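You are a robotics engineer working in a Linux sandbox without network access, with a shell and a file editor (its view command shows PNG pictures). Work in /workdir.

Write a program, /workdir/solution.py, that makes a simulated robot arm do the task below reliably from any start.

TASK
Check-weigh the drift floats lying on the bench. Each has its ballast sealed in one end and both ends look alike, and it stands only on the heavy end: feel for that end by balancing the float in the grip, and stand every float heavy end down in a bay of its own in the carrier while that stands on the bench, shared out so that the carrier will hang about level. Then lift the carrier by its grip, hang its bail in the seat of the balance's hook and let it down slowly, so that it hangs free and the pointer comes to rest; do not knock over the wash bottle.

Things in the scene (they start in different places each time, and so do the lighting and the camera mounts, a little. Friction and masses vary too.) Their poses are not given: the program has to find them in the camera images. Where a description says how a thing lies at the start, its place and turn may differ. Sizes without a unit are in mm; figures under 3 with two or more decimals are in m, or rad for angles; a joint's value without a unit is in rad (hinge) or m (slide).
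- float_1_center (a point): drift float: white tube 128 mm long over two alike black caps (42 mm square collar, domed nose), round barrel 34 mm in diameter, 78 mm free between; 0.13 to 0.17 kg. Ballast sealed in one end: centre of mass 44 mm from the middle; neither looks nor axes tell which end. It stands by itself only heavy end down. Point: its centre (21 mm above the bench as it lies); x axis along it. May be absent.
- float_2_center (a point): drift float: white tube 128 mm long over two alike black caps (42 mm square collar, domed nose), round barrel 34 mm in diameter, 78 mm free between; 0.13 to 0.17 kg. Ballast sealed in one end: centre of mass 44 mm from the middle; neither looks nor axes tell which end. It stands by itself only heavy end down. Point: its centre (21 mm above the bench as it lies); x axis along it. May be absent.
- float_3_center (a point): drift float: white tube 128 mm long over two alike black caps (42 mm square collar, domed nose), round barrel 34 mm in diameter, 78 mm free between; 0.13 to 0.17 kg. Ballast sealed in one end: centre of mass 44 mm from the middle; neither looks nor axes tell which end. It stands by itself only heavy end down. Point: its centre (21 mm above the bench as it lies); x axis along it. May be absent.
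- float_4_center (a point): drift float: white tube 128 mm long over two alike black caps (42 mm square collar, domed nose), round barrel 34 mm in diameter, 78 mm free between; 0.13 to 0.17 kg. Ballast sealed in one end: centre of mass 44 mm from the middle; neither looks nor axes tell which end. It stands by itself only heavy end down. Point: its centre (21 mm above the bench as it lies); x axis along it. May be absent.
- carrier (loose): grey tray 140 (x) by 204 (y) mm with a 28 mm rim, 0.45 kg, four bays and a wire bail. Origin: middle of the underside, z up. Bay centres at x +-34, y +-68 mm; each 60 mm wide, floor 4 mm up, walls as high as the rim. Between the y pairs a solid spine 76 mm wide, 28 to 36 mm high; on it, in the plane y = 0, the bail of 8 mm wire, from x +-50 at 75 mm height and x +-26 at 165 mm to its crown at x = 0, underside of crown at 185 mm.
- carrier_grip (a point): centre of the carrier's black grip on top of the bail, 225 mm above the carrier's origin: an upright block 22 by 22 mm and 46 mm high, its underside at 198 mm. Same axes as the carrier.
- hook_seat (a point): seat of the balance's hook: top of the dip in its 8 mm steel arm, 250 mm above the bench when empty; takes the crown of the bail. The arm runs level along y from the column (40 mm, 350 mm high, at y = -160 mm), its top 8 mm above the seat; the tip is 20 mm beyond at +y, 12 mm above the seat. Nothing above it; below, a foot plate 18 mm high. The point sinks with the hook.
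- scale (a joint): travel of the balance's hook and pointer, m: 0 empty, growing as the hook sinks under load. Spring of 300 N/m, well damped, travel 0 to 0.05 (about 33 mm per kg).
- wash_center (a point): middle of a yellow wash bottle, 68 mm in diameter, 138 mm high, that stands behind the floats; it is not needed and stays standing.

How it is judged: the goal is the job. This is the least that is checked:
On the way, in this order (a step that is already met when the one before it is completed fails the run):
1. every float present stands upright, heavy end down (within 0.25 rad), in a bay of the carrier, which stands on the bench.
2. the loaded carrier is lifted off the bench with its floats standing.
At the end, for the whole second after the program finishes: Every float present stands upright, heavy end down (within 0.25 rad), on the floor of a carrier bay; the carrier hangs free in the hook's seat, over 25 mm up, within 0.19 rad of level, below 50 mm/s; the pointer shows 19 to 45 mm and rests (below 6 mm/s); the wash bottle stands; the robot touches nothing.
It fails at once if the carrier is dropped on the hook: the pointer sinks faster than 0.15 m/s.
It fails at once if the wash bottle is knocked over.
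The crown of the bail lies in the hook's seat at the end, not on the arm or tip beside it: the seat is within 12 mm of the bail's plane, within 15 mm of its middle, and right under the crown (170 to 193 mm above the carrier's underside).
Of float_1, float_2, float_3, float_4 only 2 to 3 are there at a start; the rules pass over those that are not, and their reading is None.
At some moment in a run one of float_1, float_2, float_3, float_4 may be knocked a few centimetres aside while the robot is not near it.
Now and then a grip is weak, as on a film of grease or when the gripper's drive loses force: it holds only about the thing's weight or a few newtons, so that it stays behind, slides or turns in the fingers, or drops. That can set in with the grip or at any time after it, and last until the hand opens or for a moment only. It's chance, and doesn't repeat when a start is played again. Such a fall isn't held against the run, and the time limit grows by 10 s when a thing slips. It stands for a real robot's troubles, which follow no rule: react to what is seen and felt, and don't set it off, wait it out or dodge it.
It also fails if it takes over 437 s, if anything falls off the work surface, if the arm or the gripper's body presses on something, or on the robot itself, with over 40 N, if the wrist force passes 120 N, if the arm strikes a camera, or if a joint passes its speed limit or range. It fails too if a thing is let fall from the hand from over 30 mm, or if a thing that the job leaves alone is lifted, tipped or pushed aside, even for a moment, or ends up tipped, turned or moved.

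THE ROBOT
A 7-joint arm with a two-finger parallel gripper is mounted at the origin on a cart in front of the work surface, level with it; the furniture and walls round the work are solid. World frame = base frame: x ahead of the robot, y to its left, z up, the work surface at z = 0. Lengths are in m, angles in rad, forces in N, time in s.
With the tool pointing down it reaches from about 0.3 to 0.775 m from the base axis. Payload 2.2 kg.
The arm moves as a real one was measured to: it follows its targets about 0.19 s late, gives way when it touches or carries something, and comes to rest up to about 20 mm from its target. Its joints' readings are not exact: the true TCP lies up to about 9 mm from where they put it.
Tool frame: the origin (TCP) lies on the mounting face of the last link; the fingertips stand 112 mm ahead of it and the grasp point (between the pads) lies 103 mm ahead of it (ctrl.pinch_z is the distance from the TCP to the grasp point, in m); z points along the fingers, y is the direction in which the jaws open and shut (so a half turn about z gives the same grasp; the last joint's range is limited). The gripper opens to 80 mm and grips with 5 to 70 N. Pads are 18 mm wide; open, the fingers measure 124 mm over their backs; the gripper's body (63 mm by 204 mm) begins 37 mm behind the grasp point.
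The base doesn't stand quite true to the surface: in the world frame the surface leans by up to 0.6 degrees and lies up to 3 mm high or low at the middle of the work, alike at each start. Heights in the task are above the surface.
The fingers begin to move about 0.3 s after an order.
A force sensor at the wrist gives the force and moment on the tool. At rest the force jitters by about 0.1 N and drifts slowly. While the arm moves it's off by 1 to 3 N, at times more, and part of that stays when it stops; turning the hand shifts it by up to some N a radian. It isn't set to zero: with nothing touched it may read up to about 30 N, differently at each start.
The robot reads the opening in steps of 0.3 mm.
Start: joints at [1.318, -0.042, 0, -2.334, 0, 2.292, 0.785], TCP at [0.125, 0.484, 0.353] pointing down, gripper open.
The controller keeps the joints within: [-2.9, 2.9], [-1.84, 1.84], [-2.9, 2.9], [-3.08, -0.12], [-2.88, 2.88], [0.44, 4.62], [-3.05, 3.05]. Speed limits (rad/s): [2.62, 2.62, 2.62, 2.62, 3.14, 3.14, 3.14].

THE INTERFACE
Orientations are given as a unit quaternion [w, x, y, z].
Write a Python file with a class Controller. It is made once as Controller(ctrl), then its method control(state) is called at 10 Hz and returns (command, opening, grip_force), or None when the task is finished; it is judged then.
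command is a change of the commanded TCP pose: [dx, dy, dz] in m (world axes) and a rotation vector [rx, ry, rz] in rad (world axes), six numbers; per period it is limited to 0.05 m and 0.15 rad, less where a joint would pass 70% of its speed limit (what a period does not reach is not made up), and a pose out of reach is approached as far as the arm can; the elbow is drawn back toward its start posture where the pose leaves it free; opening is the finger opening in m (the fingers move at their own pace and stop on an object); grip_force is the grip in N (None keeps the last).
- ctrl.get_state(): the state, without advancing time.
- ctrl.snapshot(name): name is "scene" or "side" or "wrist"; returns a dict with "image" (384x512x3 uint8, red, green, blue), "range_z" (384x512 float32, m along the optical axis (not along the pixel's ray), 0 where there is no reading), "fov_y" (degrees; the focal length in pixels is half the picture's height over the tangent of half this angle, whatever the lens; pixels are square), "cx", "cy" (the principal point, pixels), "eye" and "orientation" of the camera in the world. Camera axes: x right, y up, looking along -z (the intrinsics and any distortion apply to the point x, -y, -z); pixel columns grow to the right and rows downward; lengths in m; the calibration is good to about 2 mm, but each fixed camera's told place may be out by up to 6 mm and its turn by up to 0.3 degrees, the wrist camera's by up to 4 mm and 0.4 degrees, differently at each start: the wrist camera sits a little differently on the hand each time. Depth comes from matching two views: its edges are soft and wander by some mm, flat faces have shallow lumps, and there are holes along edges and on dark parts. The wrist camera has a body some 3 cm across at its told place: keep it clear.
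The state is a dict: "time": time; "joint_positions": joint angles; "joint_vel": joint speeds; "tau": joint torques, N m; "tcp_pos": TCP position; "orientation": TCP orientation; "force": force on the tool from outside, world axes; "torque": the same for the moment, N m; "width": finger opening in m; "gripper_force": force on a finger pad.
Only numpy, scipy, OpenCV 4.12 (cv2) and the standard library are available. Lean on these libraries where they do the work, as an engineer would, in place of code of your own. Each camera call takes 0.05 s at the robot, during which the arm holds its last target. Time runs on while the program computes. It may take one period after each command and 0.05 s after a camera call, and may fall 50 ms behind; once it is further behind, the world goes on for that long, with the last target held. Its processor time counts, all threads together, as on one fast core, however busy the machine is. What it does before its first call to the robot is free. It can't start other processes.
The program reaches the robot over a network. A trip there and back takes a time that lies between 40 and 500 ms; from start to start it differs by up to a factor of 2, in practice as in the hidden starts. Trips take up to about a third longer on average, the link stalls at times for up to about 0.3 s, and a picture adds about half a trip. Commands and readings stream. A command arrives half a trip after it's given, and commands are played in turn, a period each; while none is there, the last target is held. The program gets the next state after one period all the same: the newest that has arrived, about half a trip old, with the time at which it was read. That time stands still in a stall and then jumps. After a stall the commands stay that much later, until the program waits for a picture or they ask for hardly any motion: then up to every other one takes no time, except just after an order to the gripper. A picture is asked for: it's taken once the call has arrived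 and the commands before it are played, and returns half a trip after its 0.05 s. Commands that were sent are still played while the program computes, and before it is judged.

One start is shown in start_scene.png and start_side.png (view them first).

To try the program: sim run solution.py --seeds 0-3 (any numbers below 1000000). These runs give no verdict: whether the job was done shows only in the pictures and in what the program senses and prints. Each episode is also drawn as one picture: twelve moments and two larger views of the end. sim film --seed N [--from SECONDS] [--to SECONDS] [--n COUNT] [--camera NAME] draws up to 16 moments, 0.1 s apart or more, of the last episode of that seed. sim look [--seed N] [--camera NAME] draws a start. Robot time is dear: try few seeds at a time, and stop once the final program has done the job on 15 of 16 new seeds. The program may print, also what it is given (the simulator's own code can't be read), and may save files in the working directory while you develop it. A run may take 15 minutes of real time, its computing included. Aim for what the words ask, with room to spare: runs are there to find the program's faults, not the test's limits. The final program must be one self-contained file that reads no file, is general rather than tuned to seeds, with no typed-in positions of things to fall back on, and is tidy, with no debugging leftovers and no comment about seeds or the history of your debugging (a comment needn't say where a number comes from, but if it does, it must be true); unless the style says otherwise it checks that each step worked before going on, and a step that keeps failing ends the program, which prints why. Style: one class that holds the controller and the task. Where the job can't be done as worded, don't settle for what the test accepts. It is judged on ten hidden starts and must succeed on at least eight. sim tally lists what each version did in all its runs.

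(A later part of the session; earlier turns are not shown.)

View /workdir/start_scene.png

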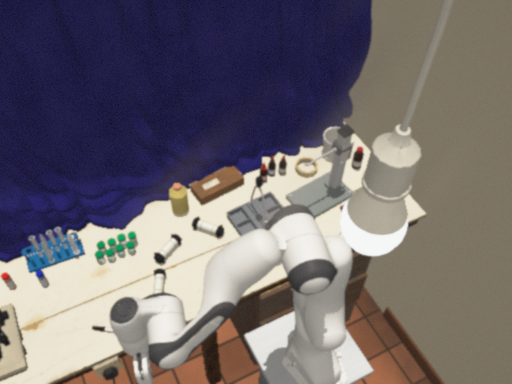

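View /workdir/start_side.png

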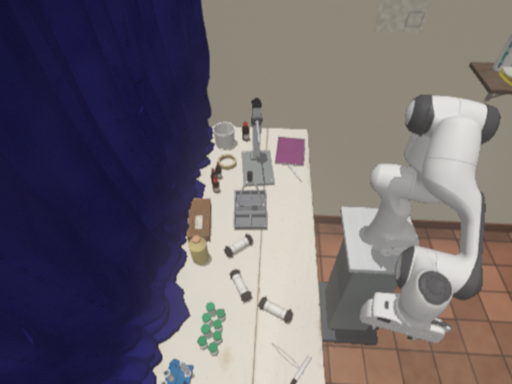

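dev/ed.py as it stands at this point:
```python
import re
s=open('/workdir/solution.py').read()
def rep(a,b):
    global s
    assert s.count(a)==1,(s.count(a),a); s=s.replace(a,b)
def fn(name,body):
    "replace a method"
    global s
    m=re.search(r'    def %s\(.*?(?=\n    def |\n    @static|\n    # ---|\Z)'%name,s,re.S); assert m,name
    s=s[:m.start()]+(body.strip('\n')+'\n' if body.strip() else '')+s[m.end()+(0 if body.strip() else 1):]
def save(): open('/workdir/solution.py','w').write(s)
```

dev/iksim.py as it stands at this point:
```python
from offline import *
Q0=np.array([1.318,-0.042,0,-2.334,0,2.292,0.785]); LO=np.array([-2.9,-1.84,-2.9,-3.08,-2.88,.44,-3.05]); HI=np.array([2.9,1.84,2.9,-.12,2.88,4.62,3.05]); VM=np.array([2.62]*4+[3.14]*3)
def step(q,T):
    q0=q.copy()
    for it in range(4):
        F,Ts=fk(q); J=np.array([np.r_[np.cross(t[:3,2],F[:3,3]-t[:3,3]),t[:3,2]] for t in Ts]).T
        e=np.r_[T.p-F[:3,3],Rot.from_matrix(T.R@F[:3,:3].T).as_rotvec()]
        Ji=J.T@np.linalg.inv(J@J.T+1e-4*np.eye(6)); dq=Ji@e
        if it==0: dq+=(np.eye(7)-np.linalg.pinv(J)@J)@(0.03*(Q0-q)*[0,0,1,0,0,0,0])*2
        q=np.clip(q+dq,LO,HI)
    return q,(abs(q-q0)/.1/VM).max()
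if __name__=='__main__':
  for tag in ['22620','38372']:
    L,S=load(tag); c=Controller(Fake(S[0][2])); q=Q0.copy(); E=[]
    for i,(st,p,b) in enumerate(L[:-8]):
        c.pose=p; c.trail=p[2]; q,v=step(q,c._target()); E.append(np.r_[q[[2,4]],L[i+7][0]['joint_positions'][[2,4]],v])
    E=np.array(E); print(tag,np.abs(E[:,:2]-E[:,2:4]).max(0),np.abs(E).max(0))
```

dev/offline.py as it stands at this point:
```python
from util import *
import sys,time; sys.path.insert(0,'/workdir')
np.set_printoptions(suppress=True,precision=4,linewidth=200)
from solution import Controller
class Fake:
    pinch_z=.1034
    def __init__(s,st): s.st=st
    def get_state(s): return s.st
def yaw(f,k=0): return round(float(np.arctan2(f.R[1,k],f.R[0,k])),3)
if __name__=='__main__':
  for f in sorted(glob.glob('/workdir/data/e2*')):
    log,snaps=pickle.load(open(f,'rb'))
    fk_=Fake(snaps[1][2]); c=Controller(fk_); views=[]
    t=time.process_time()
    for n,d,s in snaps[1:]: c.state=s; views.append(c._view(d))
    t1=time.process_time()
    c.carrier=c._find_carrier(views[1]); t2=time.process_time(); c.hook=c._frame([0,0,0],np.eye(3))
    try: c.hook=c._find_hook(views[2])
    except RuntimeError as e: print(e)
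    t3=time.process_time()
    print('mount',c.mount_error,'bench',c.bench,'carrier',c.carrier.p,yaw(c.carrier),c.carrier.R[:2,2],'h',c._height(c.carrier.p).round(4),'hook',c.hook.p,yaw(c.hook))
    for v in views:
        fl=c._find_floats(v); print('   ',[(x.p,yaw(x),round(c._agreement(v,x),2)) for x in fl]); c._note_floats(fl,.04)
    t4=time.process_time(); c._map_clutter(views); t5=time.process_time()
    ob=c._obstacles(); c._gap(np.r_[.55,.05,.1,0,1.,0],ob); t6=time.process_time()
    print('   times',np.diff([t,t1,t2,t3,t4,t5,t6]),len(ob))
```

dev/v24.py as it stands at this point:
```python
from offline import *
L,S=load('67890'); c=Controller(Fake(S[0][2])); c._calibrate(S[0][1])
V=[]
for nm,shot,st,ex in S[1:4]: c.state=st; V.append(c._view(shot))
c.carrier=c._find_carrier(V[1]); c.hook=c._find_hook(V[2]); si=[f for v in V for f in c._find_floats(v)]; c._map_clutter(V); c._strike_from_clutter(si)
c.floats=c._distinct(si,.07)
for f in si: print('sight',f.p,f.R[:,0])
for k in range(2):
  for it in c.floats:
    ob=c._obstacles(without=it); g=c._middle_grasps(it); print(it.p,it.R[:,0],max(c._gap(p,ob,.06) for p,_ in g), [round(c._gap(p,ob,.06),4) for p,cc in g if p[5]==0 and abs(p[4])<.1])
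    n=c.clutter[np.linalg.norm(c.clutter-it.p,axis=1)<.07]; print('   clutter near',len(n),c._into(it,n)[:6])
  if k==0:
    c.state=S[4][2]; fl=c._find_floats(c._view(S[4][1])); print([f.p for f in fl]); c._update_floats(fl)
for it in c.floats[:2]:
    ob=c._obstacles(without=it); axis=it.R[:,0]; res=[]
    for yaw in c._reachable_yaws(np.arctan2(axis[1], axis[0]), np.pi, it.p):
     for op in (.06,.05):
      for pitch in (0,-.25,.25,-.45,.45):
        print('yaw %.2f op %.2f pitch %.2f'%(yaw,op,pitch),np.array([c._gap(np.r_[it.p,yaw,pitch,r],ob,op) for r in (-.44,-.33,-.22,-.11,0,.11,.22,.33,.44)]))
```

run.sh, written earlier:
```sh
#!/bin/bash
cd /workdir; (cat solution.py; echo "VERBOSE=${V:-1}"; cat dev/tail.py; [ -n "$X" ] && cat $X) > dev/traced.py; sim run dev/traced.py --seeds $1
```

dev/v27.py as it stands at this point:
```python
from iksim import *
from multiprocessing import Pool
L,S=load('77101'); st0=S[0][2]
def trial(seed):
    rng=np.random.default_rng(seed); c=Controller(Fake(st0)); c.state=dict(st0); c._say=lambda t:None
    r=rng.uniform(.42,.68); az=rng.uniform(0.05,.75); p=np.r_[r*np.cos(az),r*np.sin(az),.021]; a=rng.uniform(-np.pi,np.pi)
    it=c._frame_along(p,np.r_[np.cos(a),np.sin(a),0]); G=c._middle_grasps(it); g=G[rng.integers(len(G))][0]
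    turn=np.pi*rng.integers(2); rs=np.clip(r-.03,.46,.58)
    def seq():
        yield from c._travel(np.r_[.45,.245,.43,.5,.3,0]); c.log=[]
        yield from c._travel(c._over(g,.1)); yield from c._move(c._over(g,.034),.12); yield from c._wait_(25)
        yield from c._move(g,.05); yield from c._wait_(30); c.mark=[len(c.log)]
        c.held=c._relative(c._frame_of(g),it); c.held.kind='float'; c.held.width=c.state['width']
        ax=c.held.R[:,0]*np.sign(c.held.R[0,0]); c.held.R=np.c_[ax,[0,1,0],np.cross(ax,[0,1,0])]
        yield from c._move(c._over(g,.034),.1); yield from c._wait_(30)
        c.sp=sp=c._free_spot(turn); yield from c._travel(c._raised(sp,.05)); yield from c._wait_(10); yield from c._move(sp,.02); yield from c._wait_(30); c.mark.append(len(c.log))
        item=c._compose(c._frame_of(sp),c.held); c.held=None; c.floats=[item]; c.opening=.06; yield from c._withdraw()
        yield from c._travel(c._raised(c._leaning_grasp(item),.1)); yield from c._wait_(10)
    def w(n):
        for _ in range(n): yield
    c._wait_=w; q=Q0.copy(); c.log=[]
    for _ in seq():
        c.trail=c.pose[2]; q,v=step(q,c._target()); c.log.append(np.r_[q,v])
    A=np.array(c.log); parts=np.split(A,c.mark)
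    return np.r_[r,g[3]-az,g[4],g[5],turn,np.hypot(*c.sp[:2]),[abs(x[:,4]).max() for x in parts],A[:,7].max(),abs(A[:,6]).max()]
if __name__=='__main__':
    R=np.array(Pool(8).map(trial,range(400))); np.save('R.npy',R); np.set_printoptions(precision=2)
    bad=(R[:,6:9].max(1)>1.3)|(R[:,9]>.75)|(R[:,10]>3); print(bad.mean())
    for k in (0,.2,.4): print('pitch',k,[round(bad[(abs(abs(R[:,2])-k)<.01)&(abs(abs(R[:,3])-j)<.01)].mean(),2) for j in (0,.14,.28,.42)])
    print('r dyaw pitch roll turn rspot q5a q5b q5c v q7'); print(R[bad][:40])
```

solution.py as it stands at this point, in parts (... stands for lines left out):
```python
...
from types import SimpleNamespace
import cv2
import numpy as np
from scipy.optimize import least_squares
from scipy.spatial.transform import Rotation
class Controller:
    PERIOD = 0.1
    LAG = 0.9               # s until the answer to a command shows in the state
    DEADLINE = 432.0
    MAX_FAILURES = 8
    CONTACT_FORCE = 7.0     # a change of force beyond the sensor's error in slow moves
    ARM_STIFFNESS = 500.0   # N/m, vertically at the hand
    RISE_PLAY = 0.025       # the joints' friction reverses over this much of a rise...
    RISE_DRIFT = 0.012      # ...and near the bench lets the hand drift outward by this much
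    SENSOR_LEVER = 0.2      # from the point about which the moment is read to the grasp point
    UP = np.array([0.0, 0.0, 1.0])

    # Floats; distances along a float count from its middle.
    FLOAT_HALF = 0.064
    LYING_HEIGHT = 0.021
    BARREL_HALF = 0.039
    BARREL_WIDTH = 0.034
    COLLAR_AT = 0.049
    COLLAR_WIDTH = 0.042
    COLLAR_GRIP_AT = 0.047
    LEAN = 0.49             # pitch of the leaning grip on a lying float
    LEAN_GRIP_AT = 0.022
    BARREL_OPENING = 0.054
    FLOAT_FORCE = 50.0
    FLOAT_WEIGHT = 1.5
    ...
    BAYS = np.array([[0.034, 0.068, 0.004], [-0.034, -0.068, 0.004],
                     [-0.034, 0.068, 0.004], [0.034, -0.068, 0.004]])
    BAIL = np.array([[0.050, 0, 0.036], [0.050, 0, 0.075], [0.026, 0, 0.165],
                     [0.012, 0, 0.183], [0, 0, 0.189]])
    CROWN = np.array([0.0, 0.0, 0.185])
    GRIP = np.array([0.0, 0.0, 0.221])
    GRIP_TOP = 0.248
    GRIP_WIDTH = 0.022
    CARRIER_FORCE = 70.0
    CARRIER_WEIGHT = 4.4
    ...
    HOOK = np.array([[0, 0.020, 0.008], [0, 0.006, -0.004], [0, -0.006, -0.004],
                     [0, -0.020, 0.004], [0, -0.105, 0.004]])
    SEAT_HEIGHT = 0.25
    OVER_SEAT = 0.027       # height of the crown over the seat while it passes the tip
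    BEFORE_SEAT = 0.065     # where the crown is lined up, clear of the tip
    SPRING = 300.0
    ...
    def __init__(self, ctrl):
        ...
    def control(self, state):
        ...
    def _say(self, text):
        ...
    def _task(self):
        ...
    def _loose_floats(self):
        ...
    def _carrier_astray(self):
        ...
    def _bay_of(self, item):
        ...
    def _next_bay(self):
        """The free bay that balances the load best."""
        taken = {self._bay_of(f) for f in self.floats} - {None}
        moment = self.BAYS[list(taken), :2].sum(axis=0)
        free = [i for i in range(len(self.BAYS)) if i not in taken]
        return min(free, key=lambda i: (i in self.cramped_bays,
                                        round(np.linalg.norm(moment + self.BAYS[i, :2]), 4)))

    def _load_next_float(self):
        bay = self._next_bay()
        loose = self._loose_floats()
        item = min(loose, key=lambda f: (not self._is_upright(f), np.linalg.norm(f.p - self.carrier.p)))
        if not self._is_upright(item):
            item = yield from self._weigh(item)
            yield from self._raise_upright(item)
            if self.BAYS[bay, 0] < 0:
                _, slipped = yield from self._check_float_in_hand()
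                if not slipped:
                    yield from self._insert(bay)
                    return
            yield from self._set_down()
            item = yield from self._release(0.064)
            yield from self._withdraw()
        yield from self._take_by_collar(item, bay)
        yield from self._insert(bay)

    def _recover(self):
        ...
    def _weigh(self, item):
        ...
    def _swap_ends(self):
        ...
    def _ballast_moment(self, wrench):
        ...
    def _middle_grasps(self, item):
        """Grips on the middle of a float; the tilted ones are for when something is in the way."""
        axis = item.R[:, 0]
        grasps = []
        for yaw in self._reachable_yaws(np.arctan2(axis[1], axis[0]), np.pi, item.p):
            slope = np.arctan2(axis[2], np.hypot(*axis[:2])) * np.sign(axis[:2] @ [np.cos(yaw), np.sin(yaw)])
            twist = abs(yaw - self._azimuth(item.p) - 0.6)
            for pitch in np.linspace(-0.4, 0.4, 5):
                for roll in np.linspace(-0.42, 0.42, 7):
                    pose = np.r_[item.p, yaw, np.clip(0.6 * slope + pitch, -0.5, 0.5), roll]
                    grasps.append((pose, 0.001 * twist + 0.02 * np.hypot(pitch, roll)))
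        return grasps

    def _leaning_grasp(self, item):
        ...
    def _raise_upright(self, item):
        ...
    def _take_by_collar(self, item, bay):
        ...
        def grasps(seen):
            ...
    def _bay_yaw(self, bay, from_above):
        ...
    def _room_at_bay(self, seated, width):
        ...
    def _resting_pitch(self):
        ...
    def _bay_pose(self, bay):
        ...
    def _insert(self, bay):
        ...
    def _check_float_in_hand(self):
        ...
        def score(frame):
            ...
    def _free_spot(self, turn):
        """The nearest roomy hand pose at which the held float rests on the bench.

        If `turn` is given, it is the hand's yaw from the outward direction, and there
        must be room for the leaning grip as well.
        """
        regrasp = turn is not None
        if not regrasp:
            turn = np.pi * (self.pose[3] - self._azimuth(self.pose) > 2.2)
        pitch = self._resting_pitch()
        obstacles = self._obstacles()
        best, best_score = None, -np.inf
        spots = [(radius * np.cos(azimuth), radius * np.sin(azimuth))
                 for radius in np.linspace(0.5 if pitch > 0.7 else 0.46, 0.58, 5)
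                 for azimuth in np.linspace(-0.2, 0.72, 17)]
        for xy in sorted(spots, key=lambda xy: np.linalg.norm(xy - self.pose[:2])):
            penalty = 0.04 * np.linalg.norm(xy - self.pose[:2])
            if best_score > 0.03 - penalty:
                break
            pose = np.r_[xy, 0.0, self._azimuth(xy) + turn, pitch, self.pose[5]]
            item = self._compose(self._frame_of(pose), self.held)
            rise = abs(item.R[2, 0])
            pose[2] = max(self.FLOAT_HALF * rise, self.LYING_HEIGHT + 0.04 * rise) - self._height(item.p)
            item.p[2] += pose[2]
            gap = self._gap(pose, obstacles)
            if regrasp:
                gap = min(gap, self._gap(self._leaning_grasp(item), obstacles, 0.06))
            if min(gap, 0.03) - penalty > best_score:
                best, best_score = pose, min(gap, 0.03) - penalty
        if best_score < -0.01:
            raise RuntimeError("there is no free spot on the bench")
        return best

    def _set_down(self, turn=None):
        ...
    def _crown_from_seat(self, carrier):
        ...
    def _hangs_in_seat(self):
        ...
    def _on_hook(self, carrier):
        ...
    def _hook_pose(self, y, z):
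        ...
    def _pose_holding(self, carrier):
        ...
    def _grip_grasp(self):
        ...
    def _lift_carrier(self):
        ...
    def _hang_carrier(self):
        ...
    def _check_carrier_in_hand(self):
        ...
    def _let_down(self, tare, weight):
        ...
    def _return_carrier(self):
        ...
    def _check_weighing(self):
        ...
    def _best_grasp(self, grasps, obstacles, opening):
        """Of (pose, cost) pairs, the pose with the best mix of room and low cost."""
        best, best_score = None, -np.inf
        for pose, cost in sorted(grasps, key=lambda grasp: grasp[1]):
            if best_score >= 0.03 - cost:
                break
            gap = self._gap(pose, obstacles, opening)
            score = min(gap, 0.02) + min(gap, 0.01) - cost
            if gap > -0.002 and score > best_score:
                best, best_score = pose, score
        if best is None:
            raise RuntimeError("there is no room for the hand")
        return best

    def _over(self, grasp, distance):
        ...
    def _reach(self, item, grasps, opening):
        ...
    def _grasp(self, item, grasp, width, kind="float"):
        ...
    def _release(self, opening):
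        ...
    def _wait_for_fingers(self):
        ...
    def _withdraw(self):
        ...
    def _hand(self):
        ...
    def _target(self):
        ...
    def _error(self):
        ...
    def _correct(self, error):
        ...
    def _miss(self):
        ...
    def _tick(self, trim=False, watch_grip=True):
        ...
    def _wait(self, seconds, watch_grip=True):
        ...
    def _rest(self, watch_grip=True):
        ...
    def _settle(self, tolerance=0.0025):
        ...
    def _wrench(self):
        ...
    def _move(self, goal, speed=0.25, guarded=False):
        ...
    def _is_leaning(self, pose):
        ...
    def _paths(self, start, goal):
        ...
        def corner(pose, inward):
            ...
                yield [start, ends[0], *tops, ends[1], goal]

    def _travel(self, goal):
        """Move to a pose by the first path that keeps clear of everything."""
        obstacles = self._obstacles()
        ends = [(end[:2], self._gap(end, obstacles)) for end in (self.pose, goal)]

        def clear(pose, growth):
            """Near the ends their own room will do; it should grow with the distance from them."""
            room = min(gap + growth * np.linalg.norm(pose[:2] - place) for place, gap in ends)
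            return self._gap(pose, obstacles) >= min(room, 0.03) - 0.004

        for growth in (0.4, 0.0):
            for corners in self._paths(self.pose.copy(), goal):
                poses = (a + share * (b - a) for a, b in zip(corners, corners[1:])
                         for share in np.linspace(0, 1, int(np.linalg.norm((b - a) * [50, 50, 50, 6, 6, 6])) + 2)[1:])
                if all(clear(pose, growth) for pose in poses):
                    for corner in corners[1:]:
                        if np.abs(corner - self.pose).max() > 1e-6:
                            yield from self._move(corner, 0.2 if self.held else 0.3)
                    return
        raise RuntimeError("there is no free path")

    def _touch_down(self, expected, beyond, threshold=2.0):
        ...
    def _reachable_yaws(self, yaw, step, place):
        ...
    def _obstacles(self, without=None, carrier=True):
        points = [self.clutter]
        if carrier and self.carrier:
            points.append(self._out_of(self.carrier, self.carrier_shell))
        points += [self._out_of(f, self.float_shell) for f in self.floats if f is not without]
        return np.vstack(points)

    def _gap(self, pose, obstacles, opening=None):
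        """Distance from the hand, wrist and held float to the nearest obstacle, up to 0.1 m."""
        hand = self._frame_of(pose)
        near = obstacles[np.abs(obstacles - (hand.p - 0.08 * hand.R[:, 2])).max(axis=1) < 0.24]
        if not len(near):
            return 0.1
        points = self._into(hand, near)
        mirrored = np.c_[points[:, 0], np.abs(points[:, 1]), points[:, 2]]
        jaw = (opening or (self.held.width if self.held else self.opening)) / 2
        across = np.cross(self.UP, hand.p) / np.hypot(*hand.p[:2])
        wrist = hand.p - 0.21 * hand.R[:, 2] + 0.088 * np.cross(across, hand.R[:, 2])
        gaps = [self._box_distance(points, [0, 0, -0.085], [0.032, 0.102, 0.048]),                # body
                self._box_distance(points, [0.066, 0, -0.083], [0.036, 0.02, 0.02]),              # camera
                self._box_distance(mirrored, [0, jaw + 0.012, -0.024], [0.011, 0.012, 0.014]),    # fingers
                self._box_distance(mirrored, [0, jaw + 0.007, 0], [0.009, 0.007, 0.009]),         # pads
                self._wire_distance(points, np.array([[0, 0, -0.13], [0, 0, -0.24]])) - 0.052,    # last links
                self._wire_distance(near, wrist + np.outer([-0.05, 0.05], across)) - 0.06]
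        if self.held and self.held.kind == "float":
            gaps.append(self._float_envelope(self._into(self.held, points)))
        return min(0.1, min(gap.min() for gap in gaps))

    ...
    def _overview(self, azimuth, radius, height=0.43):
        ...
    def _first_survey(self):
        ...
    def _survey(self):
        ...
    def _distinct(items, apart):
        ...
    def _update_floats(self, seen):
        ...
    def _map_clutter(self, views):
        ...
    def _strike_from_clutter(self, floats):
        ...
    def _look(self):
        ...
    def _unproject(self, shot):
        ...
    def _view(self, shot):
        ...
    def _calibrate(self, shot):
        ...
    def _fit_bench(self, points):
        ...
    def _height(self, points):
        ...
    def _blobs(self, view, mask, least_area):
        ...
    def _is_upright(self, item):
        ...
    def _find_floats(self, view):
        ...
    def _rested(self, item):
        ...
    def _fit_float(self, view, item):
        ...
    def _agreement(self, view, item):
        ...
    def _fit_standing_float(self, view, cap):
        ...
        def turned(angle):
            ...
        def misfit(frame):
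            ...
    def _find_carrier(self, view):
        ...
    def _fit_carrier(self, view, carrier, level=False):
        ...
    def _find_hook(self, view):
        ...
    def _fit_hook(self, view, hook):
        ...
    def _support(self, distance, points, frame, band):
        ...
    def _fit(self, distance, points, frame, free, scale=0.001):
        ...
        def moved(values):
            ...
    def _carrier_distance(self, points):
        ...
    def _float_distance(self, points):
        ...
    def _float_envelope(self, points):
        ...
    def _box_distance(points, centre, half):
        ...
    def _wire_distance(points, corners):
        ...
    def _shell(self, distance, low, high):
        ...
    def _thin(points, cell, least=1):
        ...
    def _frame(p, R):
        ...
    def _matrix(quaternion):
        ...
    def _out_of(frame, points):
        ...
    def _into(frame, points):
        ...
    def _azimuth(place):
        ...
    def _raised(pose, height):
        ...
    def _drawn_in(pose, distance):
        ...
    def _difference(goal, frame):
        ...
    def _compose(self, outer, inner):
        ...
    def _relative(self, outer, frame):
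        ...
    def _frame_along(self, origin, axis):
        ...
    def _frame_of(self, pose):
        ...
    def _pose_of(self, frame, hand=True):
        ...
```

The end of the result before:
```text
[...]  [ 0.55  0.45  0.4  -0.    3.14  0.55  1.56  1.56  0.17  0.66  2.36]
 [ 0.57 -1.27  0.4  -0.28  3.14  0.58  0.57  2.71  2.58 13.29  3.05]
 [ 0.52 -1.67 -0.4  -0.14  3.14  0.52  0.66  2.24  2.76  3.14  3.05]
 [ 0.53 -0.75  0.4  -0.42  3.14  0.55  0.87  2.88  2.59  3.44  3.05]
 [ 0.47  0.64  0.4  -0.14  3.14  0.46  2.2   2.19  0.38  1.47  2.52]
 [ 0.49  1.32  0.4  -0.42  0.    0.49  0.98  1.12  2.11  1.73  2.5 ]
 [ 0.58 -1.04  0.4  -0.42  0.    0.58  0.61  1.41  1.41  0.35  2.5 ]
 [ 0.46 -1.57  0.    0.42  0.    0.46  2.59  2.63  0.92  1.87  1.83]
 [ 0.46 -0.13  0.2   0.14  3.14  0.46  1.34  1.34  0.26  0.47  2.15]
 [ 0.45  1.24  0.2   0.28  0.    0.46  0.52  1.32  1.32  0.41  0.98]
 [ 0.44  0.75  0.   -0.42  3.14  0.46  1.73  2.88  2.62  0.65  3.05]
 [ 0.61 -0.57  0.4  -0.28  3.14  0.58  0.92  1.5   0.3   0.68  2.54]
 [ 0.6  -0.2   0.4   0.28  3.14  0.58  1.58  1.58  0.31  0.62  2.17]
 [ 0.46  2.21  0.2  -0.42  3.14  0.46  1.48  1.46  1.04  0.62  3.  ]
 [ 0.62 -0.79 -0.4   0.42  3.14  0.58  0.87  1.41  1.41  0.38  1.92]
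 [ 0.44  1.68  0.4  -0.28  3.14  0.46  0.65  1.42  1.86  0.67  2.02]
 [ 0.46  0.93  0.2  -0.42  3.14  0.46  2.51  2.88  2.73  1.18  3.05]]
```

```bash
cd /workdir/dev && cat > e34.py <<'E'
from ed import *
rep('''    def _gap(self, pose''','''    def _wrist(self, hand):
        """The centre of the wrist, and the normal of the arm's plane."""
        flange = hand.p - 0.21 * hand.R[:, 2]
        across = np.cross(self.UP, flange) / np.hypot(*flange[:2])
        return flange + 0.088 * np.cross(across, hand.R[:, 2]), across

    def _suits_wrist(self, pose):
        """Near its stretched posture the wrist would flip if the hand leant out of the arm's plane."""
        hand = self._frame_of(pose)
        wrist, across = self._wrist(hand)
        reach, rise = np.hypot(*wrist[:2]), wrist[2] - self.SHOULDER_HEIGHT
        span = np.hypot(reach, rise)
        cosine = (span ** 2 + self.FOREARM ** 2 - self.UPPER_ARM ** 2) / (2 * span * self.FOREARM)
        forearm = np.arctan2(rise, reach) - np.arccos(min(cosine, 1.0)) + self.FOREARM_CRANK
        fingers = hand.R[:, 2]
        bend = np.arctan2(fingers[2], fingers @ np.cross(across, self.UP)) - forearm
        return abs(bend) > abs(fingers @ across) - 0.03

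    def _gap(self, pose''')
rep('''        across = np.cross(self.UP, hand.p) / np.hypot(*hand.p[:2])
        wrist = hand.p - 0.21 * hand.R[:, 2] + 0.088 * np.cross(across, hand.R[:, 2])
''','''        wrist, across = self._wrist(hand)
''')
rep('''    UP = np.array([0.0, 0.0, 1.0])
''','''    SHOULDER_HEIGHT, UPPER_ARM, FOREARM, FOREARM_CRANK = 0.333, 0.327, 0.393, 0.212
    UP = np.array([0.0, 0.0, 1.0])
''')
rep("return self._gap(pose, obstacles) >= min(room, 0.03) - 0.004","return self._suits_wrist(pose) and self._gap(pose, obstacles) >= min(room, 0.03) - 0.004")
rep("self._azimuth(xy) + turn, pitch, self.pose[5]]","self._azimuth(xy) + turn, pitch, 0.0]")
rep('''            twist = abs(yaw - self._azimuth(item.p) - 0.6)
''','''            twist = abs(yaw - self._azimuth(item.p) - np.pi / 4)
''')
rep('''                    grasps.append((pose, 0.001 * twist + 0.02 * np.hypot(pitch, roll)))
''','''                    tilt = np.hypot(pitch, roll)
                    if twist + 2 * tilt < 2.6 and self._suits_wrist(pose):
                        grasps.append((pose, 0.001 * twist + 0.02 * tilt))
''')
save()
E
python3 e34.py; OMP_NUM_THREADS=1 python3 v27.py
```

```text
multiprocessing.pool.RemoteTraceback: 
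"""
Traceback (most recent call last):
  File "/workdir/dev/v27.py", line 22, in trial
    for _ in seq():
             ~~~^^
  File "/workdir/dev/v27.py", line 16, in seq
    c.sp=sp=c._free_spot(turn); yield from c._travel(c._raised(sp,.05)); yield from c._wait_(10); yield from c._move(sp,.02); yield from c._wait_(30); c.mark.append(len(c.log))
                                ^^^^^^^^^^^^^^^^^^^^^^^^^^^^^^^^^^^^^^^
  File "/workdir/solution.py", line 791, in _travel
    raise RuntimeError("there is no free path")
RuntimeError: there is no free path
"""

The above exception was the direct cause of the following exception:

Traceback (most recent call last):
  File "/workdir/dev/v27.py", line 27, in <module>
    R=np.array(Pool(8).map(trial,range(400))); np.save('R.npy',R); np.set_printoptions(precision=2)
               ~~~~~~~~~~~^^^^^^^^^^^^^^^^^^
RuntimeError: there is no free path
```

```bash
cd /workdir/dev && cat > e35.py <<'E'
from ed import *
rep('''    def _suits_wrist(self, pose):
        """Near its stretched posture the wrist would flip if the hand leant out of the arm's plane."""
''','''    def _suits_wrist(self, pose, past=True):
        """Near its stretched posture the wrist would flip if the hand leant out of the arm's plane.

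        `past` also allows poses that are bent far enough beyond that posture.
        """
''')
rep("return abs(bend) > abs(fingers @ across) - 0.03","return max(-bend, past * bend, 0.0) > abs(fingers @ across) - 0.03")
rep("and self._suits_wrist(pose):\n                        grasps","and self._suits_wrist(pose, past=False):\n                        grasps")
rep('''        def clear(pose, growth):
''','''        def clear(pose, growth, mind_wrist):
''')
rep("return self._suits_wrist(pose) and self._gap(pose, obstacles) >= min(room, 0.03) - 0.004",
    "return (not mind_wrist or self._suits_wrist(pose)) and self._gap(pose, obstacles) > min(room, 0.03) - 0.004")
rep("for growth in (0.4, 0.0):","for demands in ((0.4, True), (0.0, True), (0.0, False)):")
rep("clear(pose, growth) for","clear(pose, *demands) for")
save()
E
python3 e35.py; OMP_NUM_THREADS=1 python3 v27.py
```

```text
0.115
pitch 0 [np.float64(0.0), np.float64(0.0), np.float64(0.0), np.float64(0.12)]
pitch 0.2 [np.float64(0.0), np.float64(0.02), np.float64(0.05), np.float64(0.06)]
pitch 0.4 [np.float64(0.33), np.float64(0.27), np.float64(0.32), np.float64(0.3)]
r dyaw pitch roll turn rspot q5a q5b q5c v q7
[[ 0.51  1.26  0.2  -0.28  3.14  0.49  1.68  1.67  0.15  0.65  2.42]
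 [ 0.53  1.02  0.4  -0.14  0.    0.52  1.54  2.09  2.76  1.53  2.29]
 [ 0.51  0.14 -0.4  -0.    3.14  0.52  0.12  2.12  2.58  2.68  3.05]
 [ 0.42  0.86 -0.4  -0.42  3.14  0.46  1.22  2.36  2.65  1.04  3.05]
 [ 0.47  2.15  0.4   0.14  0.    0.46  0.5   2.54  2.88  1.08  2.44]
 [ 0.6  -0.08  0.4   0.28  3.14  0.58  1.49  1.48  0.2   0.58  2.35]
 [ 0.45 -0.82 -0.4   0.28  3.14  0.46  0.92  2.49  2.75  0.85  3.05]
 [ 0.52 -0.38 -0.4  -0.14  3.14  0.52  0.12  2.09  2.59  3.21  3.05]
 [ 0.58  1.19 -0.2  -0.42  0.    0.58  1.3   1.3   0.04  0.32  0.88]
 [ 0.43  1.94  0.4   0.14  0.    0.46  0.57  2.54  2.88  1.06  2.43]
 [ 0.55  0.45  0.4  -0.    3.14  0.55  1.56  1.56  0.17  0.66  2.36]
 [ 0.62  1.1   0.4  -0.14  0.    0.58  1.09  1.29  1.29  0.75  1.28]
 [ 0.47  0.64  0.4  -0.28  3.14  0.46  2.82  2.88  2.88  2.33  3.05]
 [ 0.67  1.86  0.2   0.42  3.14  0.58  0.48  0.15  0.25  0.96  2.34]
 [ 0.44  1.16  0.4  -0.    3.14  0.46  1.39  1.35  0.32  0.82  2.37]
 [ 0.48  0.08 -0.4  -0.28  3.14  0.49  0.34  2.26  2.6   1.16  3.05]
 [ 0.57  0.77  0.2  -0.42  0.    0.55  1.72  1.72  0.42  0.46  1.73]
 [ 0.49  1.92 -0.4   0.28  3.14  0.49  0.66  2.27  2.62  1.12  3.05]
 [ 0.44  1.36  0.4   0.14  0.    0.46  0.93  2.53  2.88  1.09  2.44]
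 [ 0.55  0.31 -0.4  -0.28  3.14  0.55  0.42  1.73  1.7   0.49  2.19]
 [ 0.55 -0.4   0.4  -0.28  3.14  0.55  1.24  2.88  2.56  5.17  3.05]
 [ 0.51  1.62 -0.4   0.42  3.14  0.52  0.37  1.93  1.92  0.66  2.23]
 [ 0.54  1.19 -0.4  -0.42  3.14  0.52  1.31  1.51  1.08  0.75  2.24]
 [ 0.53  2.2   0.   -0.42  3.14  0.52  1.58  1.58  0.27  0.67  2.88]
 [ 0.44  1.97  0.4   0.14  0.    0.46  0.51  2.54  2.88  1.07  2.43]
 [ 0.49  1.5   0.   -0.42  3.14  0.46  1.44  0.8   0.44  1.15  2.15]
 [ 0.57  1.51 -0.4  -0.28  3.14  0.55  1.21  1.72  1.7   0.49  2.18]
 [ 0.52  1.8   0.4   0.42  0.    0.52  0.58  1.92  1.92  1.75  1.4 ]
 [ 0.5   1.82 -0.4   0.14  3.14  0.52  0.73  2.1   2.58  2.91  3.05]
 [ 0.52  2.4   0.   -0.42  0.    0.52  1.42  1.41  0.36  0.58  2.94]
 [ 0.47  0.39 -0.4   0.14  3.14  0.46  0.12  2.54  2.78  0.78  3.05]
 [ 0.54  0.75  0.4  -0.    0.    0.55  1.38  1.85  1.84  1.38  1.24]
 [ 0.55 -0.77  0.4  -0.28  3.14  0.55  0.92  2.88  2.58  3.45  3.05]
 [ 0.59  1.94  0.4  -0.    0.    0.58  0.63  1.26  1.26  0.76  1.66]
 [ 0.57  1.73 -0.4  -0.28  3.14  0.55  1.43  1.72  1.7   0.49  2.18]
 [ 0.46  0.45 -0.4  -0.28  3.14  0.46  0.58  2.49  2.73  0.86  3.05]
 [ 0.43 -1.24  0.2   0.14  3.14  0.46  1.22  1.2   0.31  0.43  3.05]
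 [ 0.48  0.96 -0.4   0.14  3.14  0.49  0.26  2.33  2.64  0.88  3.05]
 [ 0.5   1.99  0.4  -0.    0.    0.49  0.62  2.35  2.88  0.97  2.21]
 [ 0.45  1.22 -0.4   0.42  3.14  0.46  0.17  2.39  2.69  0.91  3.05]]
```

```bash
cd /workdir/dev && cat > e36.py <<'E'
from ed import *
rep("for pitch in np.linspace(-0.4, 0.4, 5):","for pitch in (-0.24, 0.0, 0.24):")
rep("np.linspace(-0.42, 0.42, 7)","np.linspace(-0.36, 0.36, 7)")
rep("return max(-bend, past * bend, 0.0) > abs(fingers @ across) - 0.03","return max(-bend, past * bend, 0.0) > 1.4 * (abs(fingers @ across) - 0.03)")
save()
E
python3 e36.py; sed -i 's/for k in (0,.2,.4)/for k in (0,.24)/; s/(0,.14,.28,.42)/(0,.12,.24,.36)/; s/range(400)/range(800)/' v27.py; OMP_NUM_THREADS=1 python3 v27.py
```

```text
0.0425
pitch 0 [np.float64(0.0), np.float64(0.0), np.float64(0.02), np.float64(0.07)]
pitch 0.24 [np.float64(0.01), np.float64(0.06), np.float64(0.07), np.float64(0.05)]
r dyaw pitch roll turn rspot q5a q5b q5c v q7
[[ 0.49  1.72  0.   -0.36  0.    0.49  2.04  2.03  0.41  1.24  2.79]
 [ 0.52  1.21  0.   -0.36  0.    0.52  1.16  1.32  0.08  0.32  0.9 ]
 [ 0.54 -1.03  0.    0.36  0.    0.52  1.39  1.39  0.12  0.45  1.2 ]
 [ 0.57  1.24  0.24 -0.36  3.14  0.55  1.01  0.83  0.17  0.79  2.34]
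 [ 0.48  0.09  0.24  0.12  3.14  0.49  1.31  1.3   0.17  0.45  2.35]
 [ 0.45  1.24  0.24 -0.12  0.    0.46  1.36  1.36  1.23  0.56  1.66]
 [ 0.44  0.7   0.24  0.    3.14  0.46  1.38  1.36  0.16  0.52  2.37]
 [ 0.57  1.73 -0.24 -0.36  3.14  0.55  1.58  1.57  0.72  0.52  1.88]
 [ 0.44  0.67  0.24 -0.12  3.14  0.46  1.85  1.84  0.16  0.66  2.39]
 [ 0.48 -0.19  0.24  0.12  3.14  0.49  1.35  1.34  0.17  0.48  2.35]
 [ 0.43 -1.24  0.    0.24  3.14  0.46  1.62  1.61  0.3   0.38  2.3 ]
 [ 0.49  1.3   0.24 -0.24  3.14  0.49  1.59  1.58  0.16  0.81  2.42]
 [ 0.54  2.14  0.   -0.36  3.14  0.52  1.37  1.37  0.26  0.64  2.61]
 [ 0.48  0.96  0.24 -0.36  3.14  0.46  2.57  2.88  2.88  1.47  3.05]
 [ 0.5   1.55  0.24 -0.24  3.14  0.49  1.39  1.37  0.16  0.74  2.41]
 [ 0.42  1.19  0.   -0.24  3.14  0.46  1.73  1.67  0.43  0.6   2.16]
 [ 0.53 -0.48  0.24  0.24  3.14  0.52  1.37  1.36  0.21  0.44  2.35]
 [ 0.53  1.07  0.24 -0.36  3.14  0.52  0.39  0.62  0.18  0.84  2.27]
 [ 0.47 -0.49  0.24  0.24  0.    0.46  1.92  1.91  0.97  0.72  0.95]
 [ 0.44  2.79 -0.24  0.12  0.    0.46  1.32  1.32  0.01  0.33  1.35]
 [ 0.45 -1.16  0.24  0.12  0.    0.46  1.29  1.18  1.15  0.45  3.05]
 [ 0.61 -0.81  0.24  0.36  0.    0.58  1.37  1.36  0.44  0.46  1.04]
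 [ 0.52 -0.9   0.24  0.36  0.    0.52  2.21  2.21  0.55  1.15  1.17]
 [ 0.43 -0.78  0.24  0.24  3.14  0.46  2.4   2.39  0.16  1.3   2.35]
 [ 0.45 -0.06  0.24  0.12  3.14  0.46  1.62  1.61  0.16  0.47  2.35]
 [ 0.46  0.99  0.24 -0.24  3.14  0.46  2.07  2.07  0.16  1.55  2.4 ]
 [ 0.42  0.62  0.24 -0.12  3.14  0.46  1.98  1.97  0.16  0.75  2.38]
 [ 0.53  2.06  0.   -0.36  3.14  0.52  1.42  1.42  0.26  0.61  2.58]
 [ 0.43  0.07  0.24  0.12  3.14  0.46  1.66  1.65  0.16  0.61  2.36]
 [ 0.49  0.11  0.24 -0.24  3.14  0.49  1.41  1.41  0.25  0.58  2.24]
 [ 0.46  1.24  0.24 -0.12  3.14  0.46  1.35  1.34  0.16  0.66  2.39]
 [ 0.46  1.08  0.24 -0.24  0.    0.46  1.96  1.95  1.23  1.01  2.04]
 [ 0.49  1.51  0.24 -0.24  0.    0.49  1.49  1.46  0.99  1.07  2.03]
 [ 0.44  0.63  0.24 -0.24  0.    0.46  2.23  2.22  0.82  1.17  2.25]]
```

```bash
cd /workdir/dev && cat > v28.py <<'E'
from iksim import *
L,S=load('77101'); c=Controller(Fake(S[0][2]))
for r,z in ((.45,.02),(.55,.02),(.65,.02),(.5,.13),(.5,.3)):
  out=[]
  for p in np.arange(-.3,1.2,.15):
    q=np.array([0,.3,0,-2.3,0,2.5,.785]); c.trail=z
    for k in np.linspace(0,1,30): c.pose=np.r_[r,0,z,0,p*k,0]; q,_=step(q,c._target())
    q6=q[5]
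    for k in np.linspace(0,1,10): c.pose=np.r_[r,0,z,0,p,.03*k]; q,_=step(q,c._target())
    for k in range(60): q,_=step(q,c._target())
    out.append('%.2f:%.1f'%(q6-np.pi,q[4]/.03))
  print(r,z,' '.join(out))
E
python3 v28.py
```

```text
0.45 0.02 -0.66:1.4 -0.44:1.9 -0.21:2.5 0.03:-0.1 0.29:-3.3 0.55:-2.7 0.80:-2.2 1.05:-1.9 1.28:-1.8 1.48:-1.8
0.55 0.02 -0.84:1.1 -0.62:1.4 -0.39:1.8 -0.15:1.8 0.09:-0.8 0.33:-2.8 0.57:-2.6 0.80:-2.1 1.02:-1.9 1.22:-1.7
0.65 0.02 -1.08:1.0 -0.83:1.1 -0.59:1.4 -0.35:1.6 -0.12:1.2 0.12:-1.0 0.35:-2.7 0.57:-2.5 0.78:-2.2 0.98:-1.9
0.5 0.13 -0.97:1.1 -0.76:1.4 -0.54:1.9 -0.32:3.0 -0.08:6.3 0.17:-6.9 0.42:-4.3 0.69:-2.8 0.94:-2.2 1.19:-1.9
0.5 0.3 -1.36:0.9 -1.17:1.0 -0.98:1.2 -0.78:1.5 -0.57:1.9 -0.35:2.7 -0.12:4.3 0.13:1.7 0.40:-6.6 0.67:-3.6
```

```bash
cd /workdir/dev && cat > e37.py <<'E'
from ed import *
rep("1.0)) + self.FOREARM_CRANK","1.0)) - self.FOREARM_CRANK")
rep("> 1.4 * (abs(fingers @ across) - 0.03)","> abs(fingers @ across) - 0.04")
save()
E
python3 e37.py; OMP_NUM_THREADS=1 python3 v27.py; python3 - <<'E'
from offline import *
for tag in ['22620','50062','89582','38372']:
    L,S=load(tag); c=Controller(Fake(S[0][2])); print(tag,[(round(l[0]['time']),l[1].round(2)) for l in L if not c._suits_wrist(l[1])][::4])
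E
```

```text
0.0025
pitch 0 [np.float64(0.0), np.float64(0.0), np.float64(0.0), np.float64(0.0)]
pitch 0.24 [np.float64(0.0), np.float64(0.0), np.float64(0.01), np.float64(0.01)]
r dyaw pitch roll turn rspot q5a q5b q5c v q7
[[ 0.53  1.07  0.24 -0.36  3.14  0.52  0.39  0.59  0.15  0.84  2.35]
 [ 0.43 -0.78  0.24  0.24  3.14  0.46  2.4   2.79  2.68  1.3   3.05]]
22620 []
50062 []
89582 []
38372 []
```

```bash
cd /workdir/dev && cat > e38.py <<'E'
from ed import *
rep("return max(-bend, past * bend, 0.0) >","return (abs(bend) if past else -bend) >")
save()
E
python3 e38.py; cp ../solution.py keep.py; sed -i 's/for pitch in (-0.24, 0.0, 0.24):/for pitch in (-0.4, 0.0, 0.4):/' ../solution.py; sed -i 's/for k in (0,.24)/for k in (0,.4)/' v27.py; OMP_NUM_THREADS=1 python3 v27.py; cp keep.py ../solution.py; cat >> v24.py <<'E'
for it in c.floats:
    t=time.process_time(); ob=c._obstacles(without=it); g=c._best_grasp(c._middle_grasps(it),ob,.054); print(g,c._gap(g,ob,.054),time.process_time()-t)
E
python3 v24.py | tail -3
```

```text
0.05
pitch 0 [np.float64(0.0), np.float64(0.0), np.float64(0.0), np.float64(0.0)]
pitch 0.4 [np.float64(0.05), np.float64(0.1), np.float64(0.1), np.float64(0.11)]
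r dyaw pitch roll turn rspot q5a q5b q5c v q7
[[ 0.53  1.02  0.4   0.24  0.    0.55  0.86  1.42  1.25  1.16  1.11]
 [ 0.42  0.86 -0.4  -0.12  3.14  0.46  0.67  0.68  0.32  1.38  2.92]
 [ 0.47  2.15  0.4   0.24  0.    0.46  0.49  0.64  0.17  1.12  1.71]
 [ 0.45 -0.82 -0.4  -0.12  3.14  0.46  0.33  0.65  0.32  1.26  2.83]
 [ 0.43  1.94  0.4   0.36  0.    0.46  0.5   0.77  0.16  0.84  1.55]
 [ 0.46 -0.13 -0.4   0.24  3.14  0.46  0.46  0.64  0.34  1.14  2.84]
 [ 0.44  0.75 -0.4   0.24  3.14  0.46  0.12  0.65  0.34  1.18  2.87]
 [ 0.44  2.    0.4   0.    0.    0.46  0.74  0.67  0.16  1.3   1.92]
 [ 0.44  1.36  0.4   0.24  0.    0.46  0.8   0.75  0.18  1.15  1.4 ]
 [ 0.42 -0.95 -0.4   0.    3.14  0.46  0.55  0.66  0.33  1.28  2.82]
 [ 0.44  1.97  0.4   0.36  0.    0.46  0.49  0.77  0.15  0.81  1.53]
 [ 0.47  0.39 -0.4  -0.24  3.14  0.46  0.49  0.69  0.31  1.25  2.93]
 [ 0.46  0.45 -0.4  -0.36  3.14  0.46  0.69  0.73  0.3   1.23  2.97]
 [ 0.43  1.91 -0.4   0.24  3.14  0.46  0.8   0.8   0.34  1.19  2.88]
 [ 0.45  1.22 -0.4   0.24  3.14  0.46  0.32  0.66  0.34  1.18  2.86]
 [ 0.43  1.43 -0.4   0.24  3.14  0.46  0.47  0.67  0.33  1.21  2.89]
 [ 0.42 -0.39 -0.4  -0.36  3.14  0.46  0.2   0.74  0.31  1.24  2.98]
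 [ 0.45 -0.7  -0.4  -0.36  3.14  0.46  0.18  0.76  0.31  0.85  2.75]
 [ 0.42  1.19 -0.4   0.36  3.14  0.46  0.21  0.78  0.34  0.88  2.77]
 [ 0.47 -0.06 -0.4  -0.12  3.14  0.46  0.12  0.65  0.32  1.27  2.84]
 [ 0.44  0.81 -0.4  -0.24  3.14  0.46  0.81  0.81  0.31  1.3   2.99]
 [ 0.47  0.24 -0.4  -0.12  3.14  0.46  0.24  0.66  0.32  1.3   2.86]
 [ 0.44  0.11 -0.4   0.    3.14  0.46  0.12  0.66  0.33  1.29  2.83]
 [ 0.42  0.52 -0.4  -0.12  3.14  0.46  0.41  0.68  0.32  1.37  2.91]
 [ 0.42  1.42 -0.4   0.36  3.14  0.46  0.35  0.78  0.34  0.89  2.78]
 [ 0.47  0.69 -0.4  -0.36  3.14  0.46  0.85  0.85  0.3   1.22  2.96]
 [ 0.45 -0.16 -0.4  -0.36  3.14  0.46  0.3   0.7   0.3   1.2   2.94]
 [ 0.55  0.88  0.4   0.36  0.    0.55  0.85  1.26  1.26  1.08  1.04]
 [ 0.44  0.13 -0.4  -0.24  3.14  0.46  0.34  0.71  0.31  1.27  2.95]
 [ 0.43  0.29 -0.4   0.12  3.14  0.46  0.13  0.66  0.33  1.3   2.86]
 [ 0.43  0.81 -0.4  -0.12  3.14  0.46  0.6   0.69  0.32  1.39  2.93]
 [ 0.43  2.35  0.4   0.12  0.    0.46  0.44  0.66  0.17  1.29  1.97]
 [ 0.43  0.57 -0.4   0.24  3.14  0.46  0.12  0.65  0.33  1.2   2.88]
 [ 0.42  2.14  0.4   0.12  0.    0.46  0.49  0.66  0.17  1.29  1.84]
 [ 0.44 -0.6  -0.4   0.36  3.14  0.46  0.88  0.87  0.35  0.79  2.71]
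 [ 0.45  0.33 -0.4   0.12  3.14  0.46  0.12  0.65  0.33  1.24  2.82]
 [ 0.47  2.25  0.4  -0.12  0.    0.46  0.74  0.67  0.17  1.26  2.13]
 [ 0.46  0.88 -0.4   0.24  3.14  0.46  0.13  0.65  0.34  1.15  2.84]
 [ 0.43 -0.72 -0.4  -0.36  3.14  0.46  0.2   0.69  0.3   1.19  2.94]
 [ 0.5   0.99  0.4   0.36  0.    0.52  0.86  1.98  1.97  1.83  1.15]]
[ 0.5831  0.3483  0.023   1.9874 -0.0055 -0.36  ] 0.007797441737500112 0.06245463700000009
[ 0.6245  0.0925  0.0222 -0.5171  0.2502  0.24  ] 0.007600150944032377 0.1734230030000008
[0.4626 0.1152 0.0175 0.3073 0.0026 0.    ] 0.03785959281464561 0.014123095999999613
```

```bash
cd /workdir/dev && cat > e39.py <<'E'
from ed import *
rep('''            gap = self._gap(pose, obstacles, opening)
            score''','''            gap = min(self._gap(self._over(pose, distance), obstacles, opening) for distance in (0.0, 0.09))
            score''')
rep('''        loose = self._loose_floats()
        item = min(loose, key=lambda f: (not self._is_upright(f), np.linalg.norm(f.p - self.carrier.p)))
''','''        item = min(self._loose_floats(), key=lambda f: (not self._is_upright(f), self._is_hemmed_in(f),
                                                        np.linalg.norm(f.p - self.carrier.p)))
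''')
rep('''    def _load_next_float(self):''','''    def _is_hemmed_in(self, item):
        obstacles = self._obstacles(without=item)
        return all(self._gap(pose, obstacles, self.BARREL_OPENING) < 0.005 for pose, _ in self._middle_grasps(item))

    def _load_next_float(self):''')
save()
E
python3 e39.py; python3 v24.py | tail -3; rm -f ../data/r_67890* ../data/r_77101*; ./run.sh 102
```

```text
[ 0.5831  0.3483  0.023   1.9874 -0.0055 -0.36  ] 0.007797441737500112 0.07260856499999946
[ 0.6245  0.0925  0.0222 -0.5171  0.2502  0.24  ] 0.007600150944032377 0.21871814199999928
[0.4626 0.1152 0.0175 0.3073 0.0026 0.    ] 0.03785959281464561 0.010643711000000167
seed 102: ran (301.48 s, 2.03 s of it while the program computed)
  peaks (forces smoothed over 0.04 s; joint_speed as a share of its limit): {'wrist_N': 11.74, 'joint_speed': 0.49}
  printed:
    tag 67890
    mount [0.0018 0.     0.0028]
    [  8.3 s]   carrier _find_carrier [ 0.5776 -0.1144  0.0038] d [ 0.0015 -0.0063  0.0041] ypr [-0.2922  0.0059 -0.0067]
    [  8.3 s]   hook [ 0.5926 -0.3301  0.2566] d [-0.0006 -0.0003  0.0004] h 0.2508
    [  8.3 s] found 3 floats, the carrier and the hook
    [ 23.7 s]   moment -0.065 fz -1.36
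    [ 24.6 s] ballast moment -0.065 N m
    [ 33.8 s]   touch 0.0059 err [ 0.0008 -0.0005]
    [ 35.6 s]   moment -0.072 fz -1.37
    [ 56.1 s]   touch 0.0022 err [ 0.     -0.0006]
    [ 61.6 s]   room 0.0244 pitch -0.12
    [ 61.6 s]   room 0.0297 pitch -0.22
    [ 61.6 s]   room 0.0366 pitch -0.32
    [ 71.0 s]   room 0.0038 pitch -0.12
    [ 75.9 s]   carrier _insert [ 0.5784 -0.1129  0.0034] d [ 0.0007  0.0014 -0.0004] ypr [-0.295   0.0059 -0.0067]
    [ 75.9 s]   room 0.0038 pitch -0.12
    [ 85.1 s]   touch -0.0008 err [-0.0004  0.0002]
    [ 87.5 s] float set into bay 1
    [ 92.2 s]   carrier _find_carrier [ 0.5766 -0.116   0.0039] d [ 0.0015 -0.0033  0.0034] ypr [-0.2847  0.007   0.0005]
    [ 95.0 s]   survey [(0, array([0.038, 0.07 , 0.067])), (None, array([-0.147,  0.219,  0.017])), (None, array([-0.123,  0.447,  0.02 ]))]
    [108.3 s]   moment -0.063 fz -1.11
    [109.3 s] ballast moment -0.063 N m
    [116.0 s]   touch 0.0001 err [-0.0002 -0.001 ]
    [118.0 s]   moment -0.065 fz -1.28
    [132.9 s]   room 0.0039 pitch 1.08
    [135.9 s]   carrier _insert [ 0.577  -0.111   0.0039] d [ 0.0004  0.005  -0.    ] ypr [-0.2815  0.007   0.0005]
    [135.9 s]   room 0.0039 pitch 1.08
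    [143.8 s]   touch -0.0002 err [-0.0008  0.0002]
    [149.3 s] float set into bay 2
    [151.5 s]   carrier _find_carrier [ 0.5777 -0.1162  0.0038] d [ 0.0029 -0.0037  0.003 ] ypr [-0.2774  0.013  -0.0021]
    [154.4 s]   survey [(0, array([0.038, 0.069, 0.067])), (1, array([-0.034, -0.064,  0.068])), (None, array([-0.121,  0.447,  0.022]))]
    [163.7 s] step failed: the hand has met something
    [171.1 s]   carrier _find_carrier [ 0.5772 -0.1153  0.0034] d [ 0.0021 -0.0035  0.0031] ypr [-0.2844  0.0135 -0.0049]
    [174.0 s]   survey [(0, array([0.038, 0.069, 0.068])), (1, array([-0.032, -0.064,  0.068])), (None, array([-0.123,  0.447,  0.024]))]
    [182.0 s] step failed: the hand has met something
    [189.8 s]   carrier _find_carrier [ 0.5776 -0.1148  0.0036] d [ 0.0022 -0.0026  0.0032] ypr [-0.2798  0.0125  0.0015]
    [192.7 s]   survey [(0, array([0.038, 0.069, 0.067])), (1, array([-0.033, -0.065,  0.068])), (None, array([-0.121,  0.446,  0.02 ]))]
    [202.5 s] step failed: the hand has met something
    [209.8 s]   carrier _find_carrier [ 0.5775 -0.1151  0.0036] d [ 0.0017 -0.0027  0.0032] ypr [-0.3016  0.0125 -0.0009]
    [212.5 s]   survey [(0, array([0.036, 0.069, 0.067])), (1, array([-0.031, -0.065,  0.068])), (None, array([-0.131,  0.444,  0.022]))]
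    [224.4 s] step failed: the hand has met something
    [231.7 s]   carrier _find_carrier [ 0.578  -0.1155  0.0034] d [ 0.0033 -0.0033  0.003 ] ypr [-0.287   0.0159  0.0002]
    [234.6 s]   survey [(0, array([0.037, 0.069, 0.067])), (1, array([-0.033, -0.065,  0.068])), (None, array([-0.125,  0.446,  0.022]))]
    [242.6 s] step failed: the hand has met something
    [250.0 s]   carrier _find_carrier [ 0.578  -0.1151  0.0033] d [ 0.0028 -0.0031  0.0028] ypr [-0.2794  0.0186 -0.0043]
    [253.0 s]   survey [(0, array([0.038, 0.069, 0.067])), (1, array([-0.033, -0.065,  0.068])), (None, array([-0.122,  0.446,  0.024]))]
    [261.0 s] step failed: the hand has met something
    [268.6 s]   carrier _find_carrier [ 0.5778 -0.1152  0.004 ] d [ 0.0029 -0.0034  0.0036] ypr [-0.2915  0.0048  0.0021]
    [271.4 s]   survey [(0, array([0.036, 0.069, 0.067])), (1, array([-0.033, -0.065,  0.068])), (None, array([-0.127,  0.445,  0.019]))]
    [279.4 s] step failed: the hand has met something
    [286.8 s]   carrier _find_carrier [ 0.578  -0.1146  0.0035] d [ 0.0036 -0.0031  0.0031] ypr [-0.289   0.016  -0.0209]
    [289.6 s]   survey [(0, array([0.037, 0.067, 0.068])), (1, array([-0.032, -0.067,  0.067])), (None, array([-0.126,  0.444,  0.031]))]
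    [299.9 s] step failed: the hand has met something
    [299.9 s] giving up: the steps keep failing
    qmin [-0.4  -0.42 -0.41 -2.97 -0.38  1.72 -0.59] qmax [ 1.32  0.8   0.31 -1.46  0.08  4.47  1.54] maxbias [0.008 0.005 0.007 0.023 0.026 0.019]
seed 102 drawn, picture: /workdir/pics/film_29_102.png
1 run
```

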